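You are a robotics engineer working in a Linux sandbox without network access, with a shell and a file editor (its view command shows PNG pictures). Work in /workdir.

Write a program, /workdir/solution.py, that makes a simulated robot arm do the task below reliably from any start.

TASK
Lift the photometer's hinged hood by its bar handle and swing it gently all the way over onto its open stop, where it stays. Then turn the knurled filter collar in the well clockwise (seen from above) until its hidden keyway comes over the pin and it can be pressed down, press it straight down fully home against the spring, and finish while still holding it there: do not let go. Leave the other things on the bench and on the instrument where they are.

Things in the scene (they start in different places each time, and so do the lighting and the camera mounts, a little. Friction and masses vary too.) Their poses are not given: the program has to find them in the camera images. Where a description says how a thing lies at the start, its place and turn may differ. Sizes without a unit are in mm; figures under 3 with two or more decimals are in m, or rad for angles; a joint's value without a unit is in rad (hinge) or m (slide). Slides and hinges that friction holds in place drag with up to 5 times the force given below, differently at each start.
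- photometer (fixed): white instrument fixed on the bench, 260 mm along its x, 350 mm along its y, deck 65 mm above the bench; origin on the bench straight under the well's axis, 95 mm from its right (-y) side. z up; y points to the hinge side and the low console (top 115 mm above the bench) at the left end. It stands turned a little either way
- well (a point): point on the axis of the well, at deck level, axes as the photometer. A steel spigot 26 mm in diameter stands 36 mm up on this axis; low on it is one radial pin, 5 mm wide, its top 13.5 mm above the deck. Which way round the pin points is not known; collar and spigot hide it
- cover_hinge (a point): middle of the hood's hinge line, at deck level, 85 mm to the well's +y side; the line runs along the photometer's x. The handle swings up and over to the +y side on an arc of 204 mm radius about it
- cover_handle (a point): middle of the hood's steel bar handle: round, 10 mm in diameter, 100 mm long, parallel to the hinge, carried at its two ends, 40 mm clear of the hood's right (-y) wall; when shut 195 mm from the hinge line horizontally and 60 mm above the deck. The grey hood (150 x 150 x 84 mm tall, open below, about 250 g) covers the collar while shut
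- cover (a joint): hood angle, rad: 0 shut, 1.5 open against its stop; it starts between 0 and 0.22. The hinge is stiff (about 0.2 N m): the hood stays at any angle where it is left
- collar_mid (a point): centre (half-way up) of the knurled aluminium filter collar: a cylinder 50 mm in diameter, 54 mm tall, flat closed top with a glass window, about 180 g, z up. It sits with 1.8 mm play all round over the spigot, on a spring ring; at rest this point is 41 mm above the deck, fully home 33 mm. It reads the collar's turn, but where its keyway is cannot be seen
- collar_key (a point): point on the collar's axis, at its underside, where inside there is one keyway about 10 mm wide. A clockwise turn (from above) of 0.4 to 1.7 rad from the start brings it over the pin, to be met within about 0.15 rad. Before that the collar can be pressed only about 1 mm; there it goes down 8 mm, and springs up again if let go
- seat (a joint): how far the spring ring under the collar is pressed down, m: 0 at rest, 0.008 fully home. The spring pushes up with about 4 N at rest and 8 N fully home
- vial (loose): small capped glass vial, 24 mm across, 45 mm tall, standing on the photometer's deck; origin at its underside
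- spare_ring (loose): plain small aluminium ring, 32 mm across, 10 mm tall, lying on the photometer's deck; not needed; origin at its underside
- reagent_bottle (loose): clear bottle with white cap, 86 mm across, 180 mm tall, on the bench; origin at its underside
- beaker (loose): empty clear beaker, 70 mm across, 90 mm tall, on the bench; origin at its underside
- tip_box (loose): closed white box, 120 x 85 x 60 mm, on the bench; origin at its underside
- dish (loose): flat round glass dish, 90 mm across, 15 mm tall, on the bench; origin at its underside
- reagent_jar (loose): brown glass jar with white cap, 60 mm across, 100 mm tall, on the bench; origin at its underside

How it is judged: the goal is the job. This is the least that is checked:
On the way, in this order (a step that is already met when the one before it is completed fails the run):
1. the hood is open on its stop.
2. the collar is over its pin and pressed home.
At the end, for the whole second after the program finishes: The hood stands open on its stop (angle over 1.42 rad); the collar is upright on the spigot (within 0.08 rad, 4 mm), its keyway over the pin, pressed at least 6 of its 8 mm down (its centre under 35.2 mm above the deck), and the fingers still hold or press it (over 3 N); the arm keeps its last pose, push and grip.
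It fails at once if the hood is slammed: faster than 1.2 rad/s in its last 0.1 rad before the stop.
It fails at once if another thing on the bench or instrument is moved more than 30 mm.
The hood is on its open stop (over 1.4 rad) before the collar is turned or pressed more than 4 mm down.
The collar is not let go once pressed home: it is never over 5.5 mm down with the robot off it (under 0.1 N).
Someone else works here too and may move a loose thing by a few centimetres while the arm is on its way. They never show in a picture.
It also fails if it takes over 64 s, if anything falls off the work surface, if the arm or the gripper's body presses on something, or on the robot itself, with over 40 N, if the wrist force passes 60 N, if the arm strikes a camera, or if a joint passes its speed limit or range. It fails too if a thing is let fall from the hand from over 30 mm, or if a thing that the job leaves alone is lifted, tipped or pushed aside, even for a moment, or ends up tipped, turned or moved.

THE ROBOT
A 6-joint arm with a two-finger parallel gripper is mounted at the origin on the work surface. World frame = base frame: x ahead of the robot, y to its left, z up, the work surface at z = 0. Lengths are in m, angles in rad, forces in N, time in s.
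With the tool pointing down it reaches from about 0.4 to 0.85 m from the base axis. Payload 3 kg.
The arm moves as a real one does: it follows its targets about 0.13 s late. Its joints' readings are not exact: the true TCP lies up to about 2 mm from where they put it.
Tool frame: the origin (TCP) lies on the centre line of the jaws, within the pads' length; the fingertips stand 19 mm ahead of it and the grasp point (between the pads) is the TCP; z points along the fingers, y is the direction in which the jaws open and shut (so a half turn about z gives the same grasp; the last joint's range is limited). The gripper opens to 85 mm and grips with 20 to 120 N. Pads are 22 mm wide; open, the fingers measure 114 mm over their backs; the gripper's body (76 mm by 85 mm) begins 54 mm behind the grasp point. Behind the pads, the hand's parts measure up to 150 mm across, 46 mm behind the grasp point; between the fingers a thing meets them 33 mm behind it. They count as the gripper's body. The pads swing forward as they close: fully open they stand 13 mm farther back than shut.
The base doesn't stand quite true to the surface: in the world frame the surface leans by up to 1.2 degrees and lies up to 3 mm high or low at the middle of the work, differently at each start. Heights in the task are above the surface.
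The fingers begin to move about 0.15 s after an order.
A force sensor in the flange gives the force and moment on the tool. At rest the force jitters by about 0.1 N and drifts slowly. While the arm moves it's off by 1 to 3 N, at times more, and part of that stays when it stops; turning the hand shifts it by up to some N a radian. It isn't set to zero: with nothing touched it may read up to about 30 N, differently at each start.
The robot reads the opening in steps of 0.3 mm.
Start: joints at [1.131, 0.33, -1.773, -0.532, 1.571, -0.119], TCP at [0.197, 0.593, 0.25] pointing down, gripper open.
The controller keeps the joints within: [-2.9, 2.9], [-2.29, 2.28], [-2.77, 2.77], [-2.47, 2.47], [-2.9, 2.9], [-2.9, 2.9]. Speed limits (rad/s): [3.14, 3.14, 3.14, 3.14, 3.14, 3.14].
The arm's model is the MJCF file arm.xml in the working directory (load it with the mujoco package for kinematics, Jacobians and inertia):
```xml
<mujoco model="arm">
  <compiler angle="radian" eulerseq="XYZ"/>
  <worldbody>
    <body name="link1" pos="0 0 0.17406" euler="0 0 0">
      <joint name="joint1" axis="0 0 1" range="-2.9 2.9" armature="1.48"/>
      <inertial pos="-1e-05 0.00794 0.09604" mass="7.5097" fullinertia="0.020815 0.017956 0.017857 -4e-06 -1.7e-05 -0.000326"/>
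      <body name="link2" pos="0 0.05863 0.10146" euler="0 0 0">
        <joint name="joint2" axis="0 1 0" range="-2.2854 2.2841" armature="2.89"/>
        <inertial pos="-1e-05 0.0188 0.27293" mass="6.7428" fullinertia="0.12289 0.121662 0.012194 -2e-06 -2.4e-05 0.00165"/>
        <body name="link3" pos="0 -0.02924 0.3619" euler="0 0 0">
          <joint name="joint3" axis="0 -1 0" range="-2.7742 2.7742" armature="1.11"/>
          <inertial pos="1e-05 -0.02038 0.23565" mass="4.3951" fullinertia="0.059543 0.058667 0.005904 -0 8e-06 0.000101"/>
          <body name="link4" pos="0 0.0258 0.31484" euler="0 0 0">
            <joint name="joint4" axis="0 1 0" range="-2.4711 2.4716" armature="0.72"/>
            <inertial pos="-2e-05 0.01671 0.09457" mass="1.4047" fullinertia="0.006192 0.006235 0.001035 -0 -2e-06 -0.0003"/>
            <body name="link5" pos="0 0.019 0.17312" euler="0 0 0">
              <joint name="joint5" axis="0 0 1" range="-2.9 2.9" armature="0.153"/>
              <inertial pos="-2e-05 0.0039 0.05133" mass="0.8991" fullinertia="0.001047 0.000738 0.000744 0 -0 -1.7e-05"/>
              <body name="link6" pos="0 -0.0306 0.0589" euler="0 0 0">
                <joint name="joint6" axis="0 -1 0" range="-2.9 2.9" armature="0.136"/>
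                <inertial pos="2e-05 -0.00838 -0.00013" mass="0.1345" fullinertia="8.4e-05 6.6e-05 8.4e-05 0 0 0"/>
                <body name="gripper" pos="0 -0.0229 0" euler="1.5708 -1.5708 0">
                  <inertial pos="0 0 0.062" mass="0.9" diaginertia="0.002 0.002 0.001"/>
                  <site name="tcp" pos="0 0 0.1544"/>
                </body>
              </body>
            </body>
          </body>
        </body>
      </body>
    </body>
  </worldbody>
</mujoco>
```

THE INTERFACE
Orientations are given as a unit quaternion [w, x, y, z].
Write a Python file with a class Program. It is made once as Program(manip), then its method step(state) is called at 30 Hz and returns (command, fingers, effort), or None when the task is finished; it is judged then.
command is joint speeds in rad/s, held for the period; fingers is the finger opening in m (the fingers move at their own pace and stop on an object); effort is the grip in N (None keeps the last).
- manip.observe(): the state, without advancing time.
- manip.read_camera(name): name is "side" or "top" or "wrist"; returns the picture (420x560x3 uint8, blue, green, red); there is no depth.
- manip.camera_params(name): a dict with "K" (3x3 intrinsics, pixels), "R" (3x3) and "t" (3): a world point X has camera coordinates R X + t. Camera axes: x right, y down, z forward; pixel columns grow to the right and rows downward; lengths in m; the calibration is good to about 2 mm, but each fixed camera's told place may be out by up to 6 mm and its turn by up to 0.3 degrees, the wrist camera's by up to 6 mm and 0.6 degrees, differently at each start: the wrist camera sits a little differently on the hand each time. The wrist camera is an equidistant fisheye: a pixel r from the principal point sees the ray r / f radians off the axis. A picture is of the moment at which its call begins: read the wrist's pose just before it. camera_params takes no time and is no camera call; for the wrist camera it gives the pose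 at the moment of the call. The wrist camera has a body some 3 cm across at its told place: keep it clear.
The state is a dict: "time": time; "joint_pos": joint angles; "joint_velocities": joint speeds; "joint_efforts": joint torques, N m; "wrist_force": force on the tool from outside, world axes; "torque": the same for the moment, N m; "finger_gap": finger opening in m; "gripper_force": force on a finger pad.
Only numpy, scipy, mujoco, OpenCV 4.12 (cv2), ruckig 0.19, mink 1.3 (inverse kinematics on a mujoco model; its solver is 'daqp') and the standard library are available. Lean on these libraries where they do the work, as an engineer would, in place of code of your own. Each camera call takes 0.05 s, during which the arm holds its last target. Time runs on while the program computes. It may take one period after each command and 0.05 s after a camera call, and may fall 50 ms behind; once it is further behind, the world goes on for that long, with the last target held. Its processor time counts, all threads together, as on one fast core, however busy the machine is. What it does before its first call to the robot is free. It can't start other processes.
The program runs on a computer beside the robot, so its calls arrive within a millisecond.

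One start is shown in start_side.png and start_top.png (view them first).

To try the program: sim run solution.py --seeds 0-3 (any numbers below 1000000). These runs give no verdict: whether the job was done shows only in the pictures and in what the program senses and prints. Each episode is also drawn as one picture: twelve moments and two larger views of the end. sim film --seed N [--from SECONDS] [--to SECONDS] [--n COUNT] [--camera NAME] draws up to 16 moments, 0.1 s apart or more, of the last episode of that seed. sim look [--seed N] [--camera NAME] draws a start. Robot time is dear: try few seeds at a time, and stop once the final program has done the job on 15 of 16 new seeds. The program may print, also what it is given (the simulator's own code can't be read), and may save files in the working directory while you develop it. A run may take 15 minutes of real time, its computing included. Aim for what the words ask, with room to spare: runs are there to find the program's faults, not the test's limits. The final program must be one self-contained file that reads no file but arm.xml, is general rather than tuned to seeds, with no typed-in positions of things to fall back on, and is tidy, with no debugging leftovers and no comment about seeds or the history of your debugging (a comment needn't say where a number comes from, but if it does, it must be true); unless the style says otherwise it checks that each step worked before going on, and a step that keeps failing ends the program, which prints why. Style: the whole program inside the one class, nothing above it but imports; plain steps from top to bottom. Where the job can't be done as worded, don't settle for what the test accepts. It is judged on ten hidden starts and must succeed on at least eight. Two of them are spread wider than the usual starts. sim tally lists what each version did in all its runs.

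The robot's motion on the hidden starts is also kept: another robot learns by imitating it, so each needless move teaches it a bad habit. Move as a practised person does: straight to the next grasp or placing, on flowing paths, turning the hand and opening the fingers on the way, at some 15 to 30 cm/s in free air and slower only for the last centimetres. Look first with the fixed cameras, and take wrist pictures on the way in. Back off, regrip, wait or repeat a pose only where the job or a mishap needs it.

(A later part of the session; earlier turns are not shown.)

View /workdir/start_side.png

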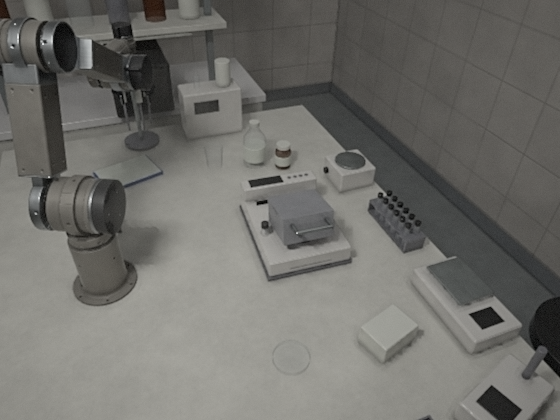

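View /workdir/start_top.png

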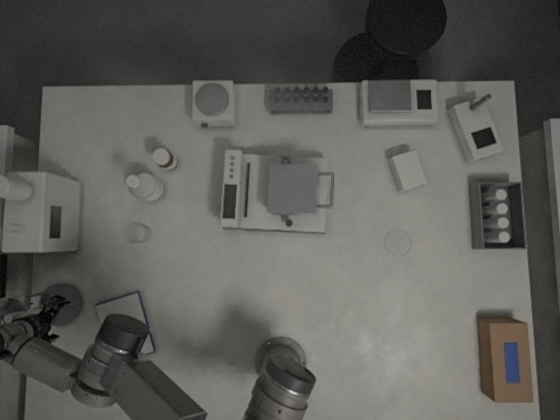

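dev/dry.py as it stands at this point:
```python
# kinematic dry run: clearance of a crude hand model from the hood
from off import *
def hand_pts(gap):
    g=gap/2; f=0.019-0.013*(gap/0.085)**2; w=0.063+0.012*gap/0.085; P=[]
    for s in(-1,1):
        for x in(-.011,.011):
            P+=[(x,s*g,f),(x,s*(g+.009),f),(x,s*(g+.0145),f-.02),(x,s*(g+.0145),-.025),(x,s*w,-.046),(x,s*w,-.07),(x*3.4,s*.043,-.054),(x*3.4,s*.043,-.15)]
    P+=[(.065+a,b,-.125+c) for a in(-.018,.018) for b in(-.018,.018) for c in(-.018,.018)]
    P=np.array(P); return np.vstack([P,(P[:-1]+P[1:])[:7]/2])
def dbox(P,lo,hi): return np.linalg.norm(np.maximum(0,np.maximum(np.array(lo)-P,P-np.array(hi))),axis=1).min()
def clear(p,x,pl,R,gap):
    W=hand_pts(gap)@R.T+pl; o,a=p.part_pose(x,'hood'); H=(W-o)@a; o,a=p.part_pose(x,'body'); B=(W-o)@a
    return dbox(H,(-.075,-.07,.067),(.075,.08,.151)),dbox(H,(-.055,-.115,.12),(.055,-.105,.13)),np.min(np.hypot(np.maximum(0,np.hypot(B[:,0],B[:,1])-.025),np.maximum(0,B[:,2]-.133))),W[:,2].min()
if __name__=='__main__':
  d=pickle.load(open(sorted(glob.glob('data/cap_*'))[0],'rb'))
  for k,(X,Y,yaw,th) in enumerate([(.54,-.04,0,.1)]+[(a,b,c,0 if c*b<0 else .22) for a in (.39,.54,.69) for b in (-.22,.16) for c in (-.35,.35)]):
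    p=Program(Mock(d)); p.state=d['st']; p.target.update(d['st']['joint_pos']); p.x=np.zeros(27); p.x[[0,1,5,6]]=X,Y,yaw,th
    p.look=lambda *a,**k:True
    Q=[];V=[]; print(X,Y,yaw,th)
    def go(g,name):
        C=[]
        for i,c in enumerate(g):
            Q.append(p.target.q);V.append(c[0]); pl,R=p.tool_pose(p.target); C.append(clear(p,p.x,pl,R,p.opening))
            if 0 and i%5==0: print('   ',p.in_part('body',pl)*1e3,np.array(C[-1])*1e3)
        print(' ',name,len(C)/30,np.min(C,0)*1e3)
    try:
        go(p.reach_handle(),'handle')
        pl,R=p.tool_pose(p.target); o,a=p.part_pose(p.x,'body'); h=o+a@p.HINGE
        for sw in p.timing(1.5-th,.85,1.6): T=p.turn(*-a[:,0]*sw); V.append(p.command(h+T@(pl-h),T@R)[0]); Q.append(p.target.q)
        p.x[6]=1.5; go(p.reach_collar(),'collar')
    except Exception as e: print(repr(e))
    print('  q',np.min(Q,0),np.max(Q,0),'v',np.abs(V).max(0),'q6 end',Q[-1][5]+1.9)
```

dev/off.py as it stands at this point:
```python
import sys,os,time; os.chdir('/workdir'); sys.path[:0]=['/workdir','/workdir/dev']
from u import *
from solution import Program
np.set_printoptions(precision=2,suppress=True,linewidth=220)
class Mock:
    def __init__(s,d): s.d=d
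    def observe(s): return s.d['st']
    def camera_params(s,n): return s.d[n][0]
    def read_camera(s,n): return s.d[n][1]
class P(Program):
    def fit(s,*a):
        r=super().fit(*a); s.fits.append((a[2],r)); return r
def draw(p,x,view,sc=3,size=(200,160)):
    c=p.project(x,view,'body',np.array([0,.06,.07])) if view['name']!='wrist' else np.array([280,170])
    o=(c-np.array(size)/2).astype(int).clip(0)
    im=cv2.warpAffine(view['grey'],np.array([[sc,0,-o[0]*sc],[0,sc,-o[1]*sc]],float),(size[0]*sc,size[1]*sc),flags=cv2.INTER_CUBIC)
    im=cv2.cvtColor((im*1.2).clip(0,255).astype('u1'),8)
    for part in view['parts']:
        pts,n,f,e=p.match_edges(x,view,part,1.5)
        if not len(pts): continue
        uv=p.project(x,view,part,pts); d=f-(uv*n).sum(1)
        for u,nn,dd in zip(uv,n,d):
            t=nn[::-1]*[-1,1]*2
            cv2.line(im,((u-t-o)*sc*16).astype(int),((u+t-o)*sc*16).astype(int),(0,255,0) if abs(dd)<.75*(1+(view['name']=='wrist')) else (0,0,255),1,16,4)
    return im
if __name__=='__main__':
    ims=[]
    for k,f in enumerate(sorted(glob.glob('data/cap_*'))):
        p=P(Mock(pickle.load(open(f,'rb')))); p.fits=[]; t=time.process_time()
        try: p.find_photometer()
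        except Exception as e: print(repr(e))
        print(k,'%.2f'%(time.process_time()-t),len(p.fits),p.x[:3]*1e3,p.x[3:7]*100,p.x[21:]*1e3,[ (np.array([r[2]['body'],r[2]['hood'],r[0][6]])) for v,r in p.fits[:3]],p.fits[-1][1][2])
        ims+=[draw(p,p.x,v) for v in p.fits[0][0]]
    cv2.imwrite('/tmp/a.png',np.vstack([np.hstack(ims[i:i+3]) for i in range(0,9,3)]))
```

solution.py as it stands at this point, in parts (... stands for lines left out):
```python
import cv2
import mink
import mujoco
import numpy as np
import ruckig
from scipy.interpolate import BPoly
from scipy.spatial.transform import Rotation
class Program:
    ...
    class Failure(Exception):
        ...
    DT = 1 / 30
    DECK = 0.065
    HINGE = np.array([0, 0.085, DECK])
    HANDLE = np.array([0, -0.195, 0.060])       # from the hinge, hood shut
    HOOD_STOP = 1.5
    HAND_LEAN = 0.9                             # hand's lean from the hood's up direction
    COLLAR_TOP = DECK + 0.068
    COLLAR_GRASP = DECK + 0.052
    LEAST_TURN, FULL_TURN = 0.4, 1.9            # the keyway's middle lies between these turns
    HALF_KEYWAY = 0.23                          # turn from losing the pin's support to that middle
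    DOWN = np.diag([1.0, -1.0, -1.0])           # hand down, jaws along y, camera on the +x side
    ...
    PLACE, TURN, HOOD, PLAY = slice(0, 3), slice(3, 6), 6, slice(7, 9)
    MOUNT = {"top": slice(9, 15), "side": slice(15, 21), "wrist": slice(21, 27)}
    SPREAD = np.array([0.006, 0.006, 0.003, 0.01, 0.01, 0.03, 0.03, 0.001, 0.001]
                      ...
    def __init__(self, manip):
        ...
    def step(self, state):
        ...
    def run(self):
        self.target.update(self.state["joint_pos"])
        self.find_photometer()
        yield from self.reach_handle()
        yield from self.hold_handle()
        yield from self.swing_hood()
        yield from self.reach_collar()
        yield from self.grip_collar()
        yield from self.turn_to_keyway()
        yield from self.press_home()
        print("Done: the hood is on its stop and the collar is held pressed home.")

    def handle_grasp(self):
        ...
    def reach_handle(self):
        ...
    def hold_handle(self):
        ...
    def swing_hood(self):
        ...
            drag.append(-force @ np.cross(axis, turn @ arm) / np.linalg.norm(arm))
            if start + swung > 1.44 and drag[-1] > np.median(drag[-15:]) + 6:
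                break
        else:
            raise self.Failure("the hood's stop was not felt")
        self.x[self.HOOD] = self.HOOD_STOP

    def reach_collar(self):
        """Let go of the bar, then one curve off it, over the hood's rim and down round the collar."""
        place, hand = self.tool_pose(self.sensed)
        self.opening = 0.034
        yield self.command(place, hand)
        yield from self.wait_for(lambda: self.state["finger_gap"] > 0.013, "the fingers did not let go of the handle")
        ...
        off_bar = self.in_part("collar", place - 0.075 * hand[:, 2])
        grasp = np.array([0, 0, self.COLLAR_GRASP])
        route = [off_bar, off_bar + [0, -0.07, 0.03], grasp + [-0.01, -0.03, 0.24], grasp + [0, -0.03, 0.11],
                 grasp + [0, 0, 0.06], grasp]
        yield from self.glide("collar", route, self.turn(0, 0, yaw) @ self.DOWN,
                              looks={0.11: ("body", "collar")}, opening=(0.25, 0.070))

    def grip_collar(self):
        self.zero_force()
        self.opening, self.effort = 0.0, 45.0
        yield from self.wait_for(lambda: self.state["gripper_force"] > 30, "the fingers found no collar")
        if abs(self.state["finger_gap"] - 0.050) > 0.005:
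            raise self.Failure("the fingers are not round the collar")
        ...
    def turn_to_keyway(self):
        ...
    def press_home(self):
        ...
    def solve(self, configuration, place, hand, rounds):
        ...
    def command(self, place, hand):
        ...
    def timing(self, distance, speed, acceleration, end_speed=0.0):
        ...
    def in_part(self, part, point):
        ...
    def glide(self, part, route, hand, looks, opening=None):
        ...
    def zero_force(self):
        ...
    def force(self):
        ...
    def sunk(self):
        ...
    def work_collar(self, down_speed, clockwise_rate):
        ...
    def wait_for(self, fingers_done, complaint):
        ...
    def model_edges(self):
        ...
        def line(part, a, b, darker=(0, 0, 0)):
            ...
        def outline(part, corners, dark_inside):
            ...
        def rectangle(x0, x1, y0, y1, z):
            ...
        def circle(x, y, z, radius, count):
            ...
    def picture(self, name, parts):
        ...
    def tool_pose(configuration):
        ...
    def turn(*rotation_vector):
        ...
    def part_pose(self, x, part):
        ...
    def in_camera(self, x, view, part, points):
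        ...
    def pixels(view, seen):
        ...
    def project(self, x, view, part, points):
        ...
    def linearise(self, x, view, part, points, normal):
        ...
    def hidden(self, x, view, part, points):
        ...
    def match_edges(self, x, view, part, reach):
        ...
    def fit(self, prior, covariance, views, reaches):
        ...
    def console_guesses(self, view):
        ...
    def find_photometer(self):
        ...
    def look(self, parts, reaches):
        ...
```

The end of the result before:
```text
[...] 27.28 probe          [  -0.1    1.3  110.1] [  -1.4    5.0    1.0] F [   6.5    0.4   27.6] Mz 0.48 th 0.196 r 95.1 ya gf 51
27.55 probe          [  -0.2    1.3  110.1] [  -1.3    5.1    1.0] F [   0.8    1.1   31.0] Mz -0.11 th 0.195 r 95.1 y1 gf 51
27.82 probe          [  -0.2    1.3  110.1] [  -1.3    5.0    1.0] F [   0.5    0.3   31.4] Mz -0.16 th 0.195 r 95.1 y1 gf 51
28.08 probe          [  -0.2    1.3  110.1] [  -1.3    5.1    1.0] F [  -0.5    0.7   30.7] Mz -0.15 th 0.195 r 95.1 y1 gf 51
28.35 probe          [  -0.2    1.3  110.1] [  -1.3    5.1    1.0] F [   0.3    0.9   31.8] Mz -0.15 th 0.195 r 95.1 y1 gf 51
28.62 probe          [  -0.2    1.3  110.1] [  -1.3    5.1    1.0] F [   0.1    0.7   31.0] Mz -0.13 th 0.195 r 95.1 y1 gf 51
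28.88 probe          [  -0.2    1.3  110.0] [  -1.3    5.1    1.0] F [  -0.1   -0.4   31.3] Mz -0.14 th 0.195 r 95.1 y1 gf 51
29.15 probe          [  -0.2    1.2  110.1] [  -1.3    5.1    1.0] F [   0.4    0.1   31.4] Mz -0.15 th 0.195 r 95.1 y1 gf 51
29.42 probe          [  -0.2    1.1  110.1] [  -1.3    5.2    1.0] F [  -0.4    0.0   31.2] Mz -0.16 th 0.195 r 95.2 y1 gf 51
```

```bash
cd /workdir; cat > dev/turn.py <<'E'
from off import *
for f in sorted(glob.glob('data/run_*'))[int(sys.argv[1]):]:
    L,V=pickle.load(open(f,'rb')); T=[l for l in L if 'turn_to' in l['ph']]; q0=T[0]['st']['joint_pos'][5]; z0=T[0]['act'][0][2]
    print(f); print(' '.join('%.2f:%.0f:%.1f'%(l['st']['joint_pos'][5]-q0,l['F'][2],(z0-l['act'][0][2])*1e3) for l in T[-22:]))
    Pp=[l for l in L if 'press' in l['ph']]; print('  final',Pp[-1]['st']['joint_pos'][5]-q0)
    if len(sys.argv)>2:
        Pr=[l for l in L if 'probe' in l['ph']]; i=[k for k,l in enumerate(Pr) if abs(l['st']['joint_velocities'][5])>.1][0]
        print('  ',' '.join('%.2f:%.2f'%(l['st']['joint_pos'][5]-q0,l['st']['torque'][2]) for l in Pr[i::5]))
E
python dev/turn.py -6 1
```

```text
data/run_1799217815.0.pkl
0.76:13:0.4 0.78:13:0.4 0.80:12:0.5 0.82:11:0.5 0.84:11:0.5 0.86:12:0.5 0.88:11:0.4 0.90:10:0.5 0.92:9:0.5 0.94:8:0.5 0.96:9:0.6 0.98:13:0.7 1.00:13:0.9 1.02:9:0.9 1.04:2:1.1 1.06:2:1.4 1.08:2:1.8 1.10:3:2.0 1.12:3:2.3 1.14:4:2.5 1.16:3:2.6 1.18:4:2.6
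  final 1.2489923681833075
   1.27:-0.20 1.30:-0.16 1.34:-0.18 1.38:-0.17 1.42:-0.15 1.46:-0.15 1.51:-0.12 1.55:-0.13 1.59:-0.13 1.63:-0.07 1.67:0.00 1.66:-0.12 1.62:-0.16 1.58:-0.22 1.54:-0.21 1.50:-0.21 1.46:-0.21 1.42:-0.20 1.37:-0.23 1.33:-0.22 1.29:-0.24 1.25:-0.23
data/run_1799217815.4.pkl
0.94:13:0.6 0.96:12:0.6 0.98:12:0.7 1.00:11:0.7 1.02:11:0.7 1.04:11:0.7 1.06:10:0.7 1.08:10:0.7 1.10:9:0.6 1.12:8:0.7 1.14:7:0.7 1.16:10:0.8 1.18:12:1.0 1.20:12:1.1 1.22:6:1.3 1.24:5:1.6 1.26:5:1.8 1.28:6:2.0 1.30:4:2.0 1.32:4:2.1 1.34:4:2.2 1.36:4:2.4
  final 1.4316909148707582
   1.45:0.04 1.48:0.05 1.52:0.05 1.56:0.02 1.60:0.04 1.65:0.04 1.69:-0.01 1.73:0.01 1.77:0.00 1.81:-0.00 1.85:0.02 1.90:0.02 1.94:0.05 1.98:0.40 1.97:0.09 1.93:-0.04 1.89:-0.04 1.85:-0.05 1.81:-0.02 1.77:-0.02 1.72:-0.05 1.68:-0.02 1.64:-0.01 1.60:0.02 1.56:-0.01 1.52:0.01 1.47:0.02 1.43:-0.07 1.39:-0.08 1.35:-0.14
data/run_1799217815.8.pkl
0.36:12:0.4 0.38:12:0.5 0.40:11:0.5 0.42:11:0.5 0.44:12:0.5 0.46:12:0.5 0.48:11:0.6 0.50:12:0.6 0.52:12:0.6 0.54:11:0.7 0.56:11:0.7 0.58:10:0.8 0.60:10:0.9 0.62:9:0.9 0.64:2:1.2 0.66:3:1.5 0.68:3:1.9 0.70:3:2.1 0.72:3:2.4 0.74:3:2.6 0.76:4:2.7 0.78:3:3.0
  final 0.8490747465594142
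   0.87:0.06 0.90:0.04 0.94:0.05 0.98:0.05 1.02:0.05 1.06:0.05 1.11:0.05 1.15:0.04 1.19:0.03 1.23:0.03 1.27:0.06 1.31:0.11 1.35:0.30 1.35:0.07 1.31:0.00 1.27:-0.05 1.23:-0.00 1.18:0.01 1.14:-0.01 1.10:-0.03 1.06:-0.00 1.02:0.00 0.98:-0.01 0.93:-0.01 0.89:-0.01 0.85:-0.00 0.81:-0.06
data/run_1799217816.1.pkl
0.12:12:0.5 0.14:12:0.5 0.16:11:0.5 0.18:11:0.5 0.20:11:0.5 0.22:11:0.6 0.24:11:0.6 0.26:11:0.6 0.28:11:0.6 0.30:11:0.7 0.32:10:0.7 0.34:9:0.8 0.36:9:0.9 0.38:7:1.0 0.40:3:1.3 0.42:3:1.7 0.44:3:2.1 0.46:3:2.3 0.48:4:2.6 0.50:4:2.8 0.52:4:2.9 0.54:3:3.0
  final 0.6089742207771215
   0.62:0.09 0.66:0.17 0.70:0.18 0.74:0.18 0.78:0.17 0.82:0.16 0.86:0.18 0.91:0.15 0.95:0.16 0.99:0.17 1.03:0.17 1.07:0.25 1.10:0.47 1.08:-0.08 1.04:-0.13 0.99:-0.16 0.95:-0.13 0.91:-0.14 0.87:-0.15 0.83:-0.15 0.79:-0.14 0.74:-0.14 0.70:-0.14 0.66:-0.15 0.62:-0.13 0.58:-0.17
data/run_1799217914.3.pkl
0.36:13:0.5 0.38:13:0.5 0.40:12:0.5 0.42:12:0.5 0.44:12:0.5 0.46:12:0.6 0.48:12:0.6 0.50:11:0.6 0.52:11:0.6 0.54:12:0.7 0.56:11:0.7 0.58:10:0.8 0.60:10:0.9 0.62:8:0.9 0.64:3:1.1 0.66:3:1.5 0.68:3:1.8 0.70:3:2.1 0.72:3:2.3 0.74:4:2.5 0.76:4:2.8 0.78:4:2.8
  final 0.8490872701423211
   0.87:0.05 0.90:0.10 0.94:0.07 0.98:0.09 1.02:0.07 1.06:0.05 1.11:0.07 1.15:0.05 1.19:0.03 1.23:0.04 1.27:0.07 1.31:0.34 1.32:0.20 1.28:-0.03 1.24:-0.02 1.20:-0.02 1.16:-0.02 1.12:-0.01 1.08:0.01 1.03:-0.01 0.99:0.02 0.95:0.01 0.91:0.01 0.87:-0.01 0.83:0.01 0.78:-0.01 0.74:-0.08
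data/run_1799217923.8.pkl
0.00:2:-0.1 0.01:2:0.1 0.02:6:0.3 0.03:6:0.3 0.04:7:0.4 0.05:9:0.4 0.07:9:0.5 0.09:9:0.5 0.11:9:0.5 0.12:9:0.6 0.14:10:0.7 0.16:9:0.7 0.18:9:0.8 0.20:8:0.9 0.22:5:1.0 0.24:3:1.3 0.26:3:1.5 0.28:3:1.7 0.30:3:1.9 0.32:3:2.0 0.34:3:2.3 0.36:3:2.5
  final 0.4291830918268643
   0.44:-0.04 0.48:-0.04 0.52:-0.06 0.56:-0.02 0.60:-0.04 0.64:-0.03 0.68:-0.03 0.73:-0.05 0.77:-0.06 0.81:-0.05 0.85:0.01 0.89:0.07 0.92:0.16 0.89:-0.05 0.85:-0.12 0.81:-0.14 0.77:-0.11 0.73:-0.12 0.69:-0.11 0.65:-0.12 0.60:-0.12 0.56:-0.12 0.52:-0.12 0.48:-0.10 0.44:-0.10 0.40:-0.14 0.35:-0.24
```

```bash
cd /workdir; cat > dev/cal.py <<'E'
from off import *
G=dict(dx0=-.1,dx1=.01,dy0=.201,dy1=.239,dz=.116,cx=.125,cy0=.195,cy1=.245,sx=.09,sy0=.165,sy1=.175,sz=.07,px=.13,py0=-.1,py1=.25,pz=0.,bx=.035,bd=.02,by=.22,br=.006,bz=.117,
 hx=.075,hy0=-.07,hy1=.08,hz=.151,ring=.036,rz=.066,cr=.025,fx=.008,fy=.0427,fz=.006,fx2=0.,
 tf=0,tcx=0,tcy=0,sf=0,scx=0,scy=0,wf=0,wcx=0,wcy=0)
KK=[k for k in G if k[1:] in('f','cx','cy') and k[0] in 'tsw']
FREEK=len(sys.argv)>1
def edges(g):
    E={p:[] for p in('body','hood','collar','fingers')}; ex,ey,ez=np.eye(3)
    def line(part,a,b,d=(0,0,0),n=1):
        e=np.linspace(a,b,n+1); E[part]+=[np.r_[p,q,d] for p,q in zip(e,e[1:])]
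    def outline(part,c,dk,ns=None):
        c=np.array(c)
        for i,(a,b) in enumerate(zip(c,np.roll(c,1,0))): line(part,a,b,dk*(c.mean(0)-(a+b)/2),ns[i%2] if ns else 1)
    rect=lambda x0,x1,y0,y1,z:[(x0,y0,z),(x1,y0,z),(x1,y1,z),(x0,y1,z)]
    def circ(x,y,z,r,n):
        r/=np.cos(np.pi/n)**(2/3); return [(x+r*np.cos(a),y+r*np.sin(a),z) for a in np.arange(n)*2*np.pi/n]
    outline('body',rect(g['dx0'],g['dx1'],g['dy0'],g['dy1'],g['dz']),1,(2,4))
    outline('body',rect(-g['cx'],g['cx'],g['cy0'],g['cy1'],.115),0,(2,10))
    outline('body',rect(-g['sx'],g['sx'],g['sy0'],g['sy1'],g['sz']),1,(1,7))
    outline('body',rect(-g['px'],g['px'],g['py0'],g['py1'],g['pz']),1,(14,10))
    for i in range(4): outline('body',circ(g['bx']+i*g['bd'],g['by'],g['bz'],g['br'],6),1)
    roof=rect(-g['hx'],g['hx'],g['hy0'],g['hy1'],g['hz']); outline('hood',roof,0,(6,6))
    for c in roof: line('hood',c,c-.084*ez,n=3)
    outline('collar',circ(0,0,.133,g['cr'],20),0)
    outline('collar',circ(0,0,g['rz'],g['ring'],20),1)
    for s in(-1,1):
        t=np.array([g['fx'],s*g['fy'],g['fz']])
        line('fingers',t-.002*ex,t-.014*ex,s*ey,2); line('fingers',t+s*.001*ey,t+s*.005*ey,-ex)
    return {k:np.array(v) for k,v in E.items()}
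def withK(v,g):
    n=v['name'][0]; K=v['K'].copy(); K[[0,1],[0,1]]+=g[n+'f']*1000; K[0,2]+=g[n+'cx']*1000; K[1,2]+=g[n+'cy']*1000
    return dict(v,K=K)
p=Program(None); S=[]
for f in sorted(glob.glob('data/run_*'))[1:]:
    L,V=pickle.load(open(f,'rb')); views=[]; x=V[5]['x'].copy()
    for v in V[2:]:
        if not v.get('extra'): views+=v['views']
    S.append([x,views])
log,pics=pickle.load(open(glob.glob('data/survey_*')[0],'rb'))
for n,st,c,im in pics[2:]:
    S[0][1].append(dict(c,name='wrist',parts=('body','hood'),grey=cv2.GaussianBlur(cv2.cvtColor(im,6).astype('f4'),(0,0),.7)))
for f in sorted(glob.glob('data/cap_*')):
    q=P(Mock(pickle.load(open(f,'rb')))); q.fits=[]; q.find_photometer(); S.append([q.x,q.fits[0][0]+q.fits[-1][0]])
names=[k for k in G if FREEK or k not in KK]; G0=dict(G)
sig=np.array([{'hx':.0003,'cr':.0003,'fz':.001,'fx2':1e-6,'pz':.001}.get(k,.005) for k in names])
sp=p.SPREAD.copy(); sp[[0,1,5,6]]=1; sp[7:9]=1e-4
for it in range(9):
    p.edges=E0=edges(G); mid=lambda E,part:(E[part][:,:3]+E[part][:,3:6])/2
    Es=[edges({**G,k:G[k]+1e-5}) for k in names]
    H=np.diag(1/sig**2); b=H@np.array([G0[k]-G[k] for k in names]); back=[]; allr={}
    for s in S:
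        x,views=s; Js=[];Jg=[];r=[]
        for v0 in views:
            v=withK(v0,G); xx=x.copy()
            if 'collar' in v['parts']: xx[6]=1.5
            for part in v['parts']:
                pts,n,fo,_=p.match_edges(xx,v,part,(4 if it<3 else 2) if v['name']=='wrist' else 1.5)
                if not len(pts): continue
                idx=np.linalg.norm(pts[:,None]-mid(E0,part),axis=2).argmin(1)
                pr,J=p.linearise(xx,v,part,pts,n); no=1 if v['name']=='wrist' else .5
                jg=np.array([((p.project(xx,withK(v0,{**G,k:G[k]+1e-5}),part,mid(E,part)[idx])*n).sum(1)-pr)/1e-5 for k,E in zip(names,Es)]).T
                e=(fo-pr)/no; w=1/np.sqrt(1+(e/(2 if it<3 else 1))**2)
                Js.append(J/no*w[:,None]);Jg.append(jg/no*w[:,None]);r.append(e*w); allr.setdefault((v['name'],part),[]).extend(fo-pr)
        Js,Jg,r=np.vstack(Js),np.vstack(Jg),np.hstack(r)
        A=np.linalg.inv(Js.T@Js+np.diag(1/sp**2)); x0=x*(sp<1); bs=Js.T@r-x0/sp**2; C=Js.T@Jg
        H+=Jg.T@Jg-C.T@A@C; b+=Jg.T@r-C.T@A@bs; back.append((A,bs,C))
    d=np.linalg.solve(H,b)
    for k,dd in zip(names,d): G[k]+=dd
    for s,(A,bs,C) in zip(S,back): s[0]+=A@(bs-C@d)
sd=np.sqrt(np.diag(np.linalg.inv(H)))
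print(' '.join('%s=%.1f(%.1f)'%(k,G[k]*1e3,e*1e3) for k,e in zip(names,sd)))
print({k:round(float(np.median(np.abs(v))),2) for k,v in allr.items()})
X=np.array([s[0] for s in S]); print('mean',X.mean(0)*1e3,'\nstd',X.std(0)*1e3,'\ntheta',np.sort(X[:,6]))
print(X[:8,21:]*1e3); print(X[:8,:7]*1e3)
ims=[]
for k in (2,3):
  for v in S[k][1][-3:]:
    xx=S[k][0].copy(); xx[6]=1.5 if 'collar' in v['parts'] else xx[6]; ims.append(draw(p,xx,withK(v,G),1,(560,340)))
ims=[cv2.resize(i,None,fx=1.15,fy=1.15) for i in ims]
cv2.imwrite('/tmp/a.png',np.vstack([np.hstack(ims[:3]),np.hstack(ims[3:])]))
E
python dev/cal.py 1;python dev/cal.py
```

View /tmp/a.png

```text
dx0=-98.1(0.2) dx1=9.7(0.1) dy0=201.1(0.3) dy1=239.2(0.3) dz=118.8(0.2) cx=121.3(0.1) cy0=192.9(0.3) cy1=245.2(0.3) sx=89.4(0.2) sy0=166.5(0.3) sy1=177.2(0.3) sz=76.7(0.3) px=130.6(0.1) py0=-97.5(0.3) py1=252.4(0.6) pz=6.3(0.4) bx=35.4(0.2) bd=19.9(0.1) by=220.3(0.3) br=6.3(0.1) bz=118.3(0.3) hx=74.5(0.1) hy0=-64.6(0.3) hy1=84.0(0.2) hz=150.8(0.2) ring=35.4(0.1) rz=70.4(1.2) cr=24.5(0.1) fx=8.0(0.6) fy=43.3(0.3) fz=5.8(1.0) fx2=0.0(0.0) tf=2.7(0.4) tcx=-0.8(0.4) tcy=1.3(0.4) sf=0.8(0.5) scx=-1.1(0.4) scy=0.2(0.4) wf=1.0(0.4) wcx=-0.6(0.5) wcy=1.1(0.5)
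{('top', 'body'): 0.23, ('top', 'hood'): 0.21, ('side', 'body'): 0.17, ('side', 'hood'): 0.15, ('wrist', 'fingers'): 0.14, ('wrist', 'body'): 0.45, ('wrist', 'hood'): 0.36, ('wrist', 'collar'): 0.3}
mean [541.9  -64.37  -0.5    2.03   0.94 -64.56  97.94  -0.    -0.    -0.11  -1.09   0.14  -0.04   0.15   0.35  -0.17   0.41  -0.02   0.01   0.1   -1.08   1.26   1.43  -0.6    0.33  -0.16   1.33] 
std [ 65.17  89.11   1.8    6.86  10.25 140.58  59.19   0.01   0.01   1.46   1.49   1.6    1.64   1.45   1.05   1.11   1.4    1.48   1.77   1.57   1.2    2.07   2.43   2.48   2.24   2.27   4.3 ] 
theta [-0.01  0.    0.01  0.01  0.02  0.04  0.04  0.05  0.05  0.06  0.06  0.07  0.07  0.08  0.09  0.09  0.11  0.11  0.11  0.13  0.14  0.14  0.14  0.14  0.14  0.15  0.16  0.17  0.18  0.18  0.19  0.2 ]
[[ 3.34 -4.61  0.62  2.16 -2.43  8.3 ]
 [ 3.35  2.09 -4.22  0.59 -2.84  0.17]
 [ 2.52  4.86  2.91  9.18 -6.37  7.06]
 [ 5.22 -1.52 -1.33  2.99  3.56  9.59]
 [ 1.42  1.94 -2.68  1.92 -3.5  16.51]
 [ 1.76 -0.94 -0.31  5.09 -1.34  9.89]
 [-1.71  4.61  1.    1.65  5.35  3.07]
 [ 3.    3.28  4.51  2.51 -5.76 -3.51]]
[[ 444.45  116.03    0.3    10.      7.91 -107.18   83.46]
 [ 478.68  -14.55    1.79    1.98   14.27  -61.56   60.87]
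 [ 461.2    43.1    -5.39   -4.95  -13.97   46.85  185.59]
 [ 640.87 -202.41    0.34    6.01  -17.15  -12.16   43.94]
 [ 619.13  -73.67    1.81   -5.03   -9.14  -89.63  162.96]
 [ 587.58 -134.98   -2.79    0.64   16.17 -123.78  144.99]
 [ 600.22  -13.33   -3.56    4.46    5.05   76.39   -7.45]
 [ 609.4  -131.36   -1.36    4.52    3.27  225.08   46.94]]
dx0=-98.3(0.2) dx1=9.9(0.1) dy0=201.9(0.3) dy1=240.2(0.3) dz=118.8(0.2) cx=121.9(0.1) cy0=193.6(0.2) cy1=246.1(0.3) sx=89.8(0.2) sy0=167.2(0.3) sy1=177.9(0.3) sz=76.4(0.3) px=131.2(0.1) py0=-98.2(0.3) py1=252.3(0.6) pz=6.8(0.4) bx=35.6(0.2) bd=19.9(0.1) by=220.4(0.3) br=6.3(0.1) bz=119.0(0.2) hx=74.7(0.1) hy0=-65.1(0.3) hy1=83.9(0.2) hz=151.2(0.2) ring=35.4(0.1) rz=70.6(1.2) cr=24.6(0.1) fx=8.2(0.5) fy=43.4(0.3) fz=5.8(1.0) fx2=0.0(0.0)
{('top', 'body'): 0.23, ('top', 'hood'): 0.2, ('side', 'body'): 0.18, ('side', 'hood'): 0.16, ('wrist', 'fingers'): 0.15, ('wrist', 'body'): 0.45, ('wrist', 'hood'): 0.35, ('wrist', 'collar'): 0.32}
mean [539.39 -62.81  -0.16   2.43   2.28 -63.57  98.45  -0.    -0.    -0.43  -0.61  -1.37  -1.05  -0.29   0.67  -0.27   0.93   0.47  -0.64  -0.01  -1.44   1.05   2.03  -0.85  -0.48  -0.65   1.35] 
std [ 65.45  89.23   1.89   7.12  10.17 140.37  58.93   0.01   0.01   1.43   1.21   1.58   1.51   1.32   1.07   1.01   1.45   1.48   1.79   1.25   1.19   2.12   2.46   2.46   1.71   2.61   4.33] 
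theta [-0.01  0.    0.01  0.01  0.02  0.04  0.05  0.05  0.05  0.06  0.06  0.07  0.07  0.09  0.09  0.09  0.11  0.11  0.12  0.13  0.14  0.14  0.14  0.14  0.14  0.15  0.16  0.17  0.18  0.18  0.19  0.2 ]
[[ 3.7  -4.4  -0.15 -1.31 -5.14  7.84]
 [ 3.35  2.53 -4.31 -2.01 -4.09  0.67]
 [ 2.44  5.32  2.56  6.85 -7.45  7.53]
 [ 5.17 -1.11 -1.63  0.74  2.4  10.07]
 [ 1.33  2.46 -2.8   0.1  -4.64 15.94]
 [ 1.72 -0.43 -0.49  3.02 -2.57 10.6 ]
 [-1.64  5.12  0.94 -0.52  3.78  3.29]
 [ 3.1   3.68  4.16  0.04 -7.98 -3.77]]
[[ 444.33  116.28   -0.43   12.03    9.01 -106.74   88.95]
 [ 479.06  -14.3     1.61    3.06   14.48  -60.83   62.56]
 [ 461.35   43.34   -5.58   -4.26  -13.52   47.9   187.62]
 [ 641.02 -202.23    0.12    6.52  -16.32  -11.3    45.55]
 [ 619.26  -73.42    1.47   -3.81   -8.16  -88.83  163.74]
 [ 587.86 -134.69   -2.97    1.63   16.61 -122.87  146.2 ]
 [ 600.48  -13.06   -3.72    4.51    5.59   76.92   -6.61]
 [ 609.47 -131.38   -1.77    4.29    4.    225.37   48.81]]
```

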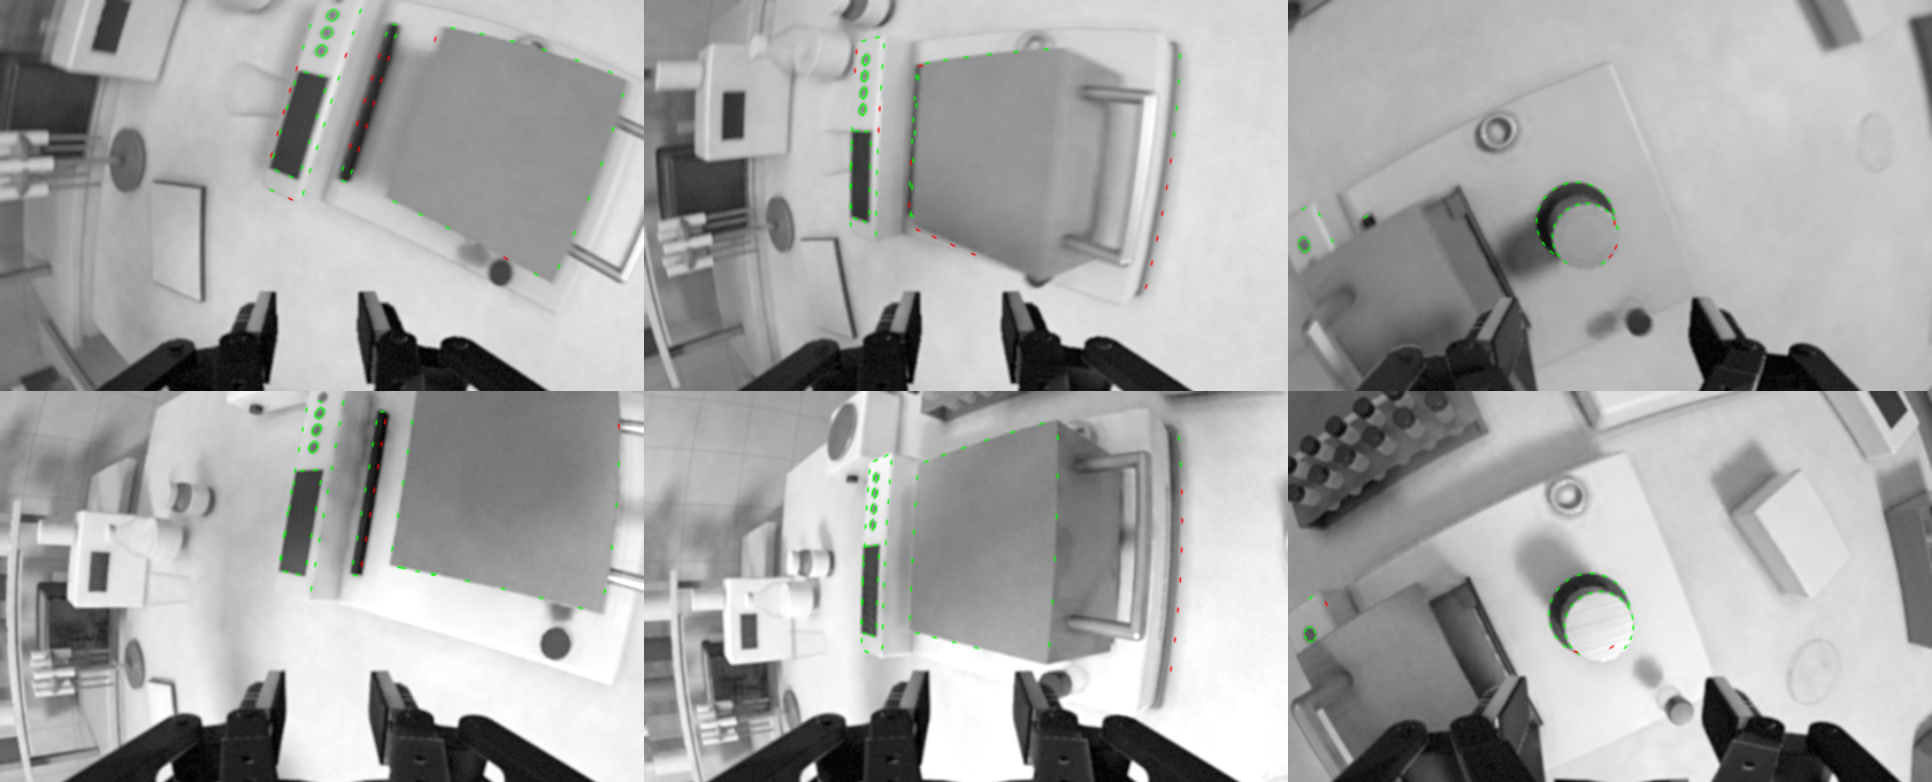

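```bash
cd /workdir; python - <<'E'
s=open('dev/cal.py').read()
s=s.replace("E={p:[] for p in('body','hood','collar','fingers')}","E={p:[] for p in('body','hood','collar','fingers','ring')}")
s=s.replace("outline('collar',circ(0,0,g['rz'],g['ring'],20),1)","outline('collar',circ(0,0,g['rz'],g['ring'],20),1); outline('ring',circ(0,0,g['rz'],g['ring'],20),1)")
s=s.replace("        if not v.get('extra'): views+=v['views']","        views+=[dict(v['views'][0],parts=('ring',))] if v.get('extra') else v['views']")
s=s.replace("if 'collar' in v['parts']: xx","if 'collar' in v['parts'] or 'ring' in v['parts']: xx").replace("1.5 if 'collar' in v['parts'] else","1.5 if {'collar','ring'}&set(v['parts']) else")
s=s.replace("sp[7:9]=1e-4","sp[7:9]=1e-4; sp[21:24]=.004")
open('dev/cal.py','w').write(s)
E
python dev/cal.py; python - <<'E'
import sys; sys.path.insert(0,'/workdir/dev')
from off import *
for f in sorted(glob.glob('data/run_*'))[1:]:
    L,V=pickle.load(open(f,'rb'))
    o=[]
    for ph in ('hold','grip_collar'):
        l=[l for l in L if ph in l['ph']][-1]; o+=[(l['tgt'][0]-l['act'][0])*1e3]
    F=lambda ph:max(np.linalg.norm(l['F']) for l in L if ph in l['ph'])
    print(*o,np.array([F(k) for k in('hold','swing','reach_collar','grip_c','turn','press')]))
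E
```

View /tmp/a.png

```text
dx0=-98.3(0.2) dx1=9.9(0.1) dy0=202.0(0.3) dy1=240.3(0.3) dz=118.8(0.2) cx=121.9(0.1) cy0=193.7(0.2) cy1=246.3(0.3) sx=89.8(0.2) sy0=167.3(0.3) sy1=178.0(0.3) sz=76.4(0.3) px=131.1(0.1) py0=-98.0(0.3) py1=252.2(0.5) pz=6.7(0.4) bx=35.7(0.2) bd=19.9(0.1) by=220.5(0.3) br=6.3(0.1) bz=119.1(0.2) hx=74.7(0.1) hy0=-64.9(0.3) hy1=84.0(0.2) hz=151.2(0.2) ring=35.7(0.1) rz=67.8(0.9) cr=24.6(0.1) fx=8.3(0.5) fy=43.2(0.3) fz=5.9(1.0) fx2=0.0(0.0)
{('top', 'body'): 0.23, ('top', 'hood'): 0.2, ('side', 'body'): 0.18, ('side', 'hood'): 0.15, ('wrist', 'fingers'): 0.11, ('wrist', 'body'): 0.44, ('wrist', 'hood'): 0.38, ('wrist', 'collar'): 0.37, ('wrist', 'ring'): 0.13}
mean [539.19 -62.95  -0.22   1.93   2.44 -63.68  98.05  -0.01   0.    -0.42  -0.68  -1.45  -0.97  -0.28   0.6   -0.18   0.94   0.4   -0.53   0.05  -1.49   1.1    1.98  -1.33  -0.36  -0.96   1.18] 
std [ 65.36  89.19   1.99   7.26  10.09 140.19  58.71   0.01   0.02   1.41   1.19   1.58   1.46   1.3    1.14   0.97   1.45   1.51   1.85   1.25   1.17   2.18   2.65   2.58   1.48   2.83   4.14] 
theta [-0.    0.    0.01  0.01  0.02  0.04  0.04  0.05  0.05  0.06  0.06  0.07  0.07  0.09  0.09  0.09  0.11  0.11  0.11  0.13  0.14  0.14  0.14  0.14  0.14  0.15  0.16  0.17  0.18  0.18  0.19  0.2 ]
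[[ 3.67 -4.32 -0.16 -1.11 -5.11  7.85]
 [ 3.32  2.55 -4.57 -2.17 -3.91  0.27]
 [ 2.63  4.93  1.8   6.86 -8.79  6.29]
 [ 5.17 -1.1  -1.75  0.03  1.96  9.2 ]
 [ 1.77  1.5  -4.26  0.29 -7.44 13.75]
 [ 2.56 -3.85 -2.97  1.51 -5.25 12.14]
 [-1.8   4.76  0.2  -1.51  3.28  1.71]
 [ 2.95  3.65  4.34 -1.9  -7.82 -4.44]]
[[ 444.29  116.14   -0.37   11.48    9.37 -106.7    88.08]
 [ 478.84  -14.33    1.49    2.98   15.41  -61.24   62.6 ]
 [ 460.52   42.79   -6.01   -6.27  -12.36   47.04  185.46]
 [ 641.06 -202.64    0.13    5.43  -16.18  -12.16   44.95]
 [ 617.58  -73.91    0.46   -7.15   -6.5   -89.62  161.82]
 [ 584.57 -133.81   -4.02   -0.63   16.51 -121.81  145.56]
 [ 600.02  -13.7    -4.17    3.89    6.3    75.62   -4.94]
 [ 610.05 -131.65   -1.61    4.17    3.37  224.27   48.45]]
[-0.28  0.45 -0.54] [-0.6   0.07 -0.75] [ 1.23 17.28 17.61  9.12 13.39 17.02]
[-0.18  0.62 -0.67] [-0.52 -0.49 -0.69] [ 0.56  9.63 22.92  4.64 14.36 15.13]
[-0.19  0.3  -0.58] [-0.4  -1.42 -0.66] [ 0.97 12.56 24.67  5.59 14.43 15.72]
[-0.22  0.35 -0.96] [-0.6  -0.52 -0.84] [ 1.5  10.61 13.35  3.86 14.82 25.27]
[-0.3   0.11 -0.85] [-0.66 -1.37 -0.87] [ 4.42  7.43 15.94  7.75 13.13 14.53]
[-0.1   0.6  -0.85] [-0.87 -1.15 -0.92] [ 0.9   8.67 10.78  8.7  12.37 14.83]
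[-0.23  0.47 -0.71] [-0.54 -0.49 -0.84] [ 1.04 13.42 18.28  6.74 13.48 14.41]
[-0.18  0.58 -0.99] [-0.45 -0.21 -0.8 ] [ 1.27 12.8  17.53  5.86  9.92 14.36]
```

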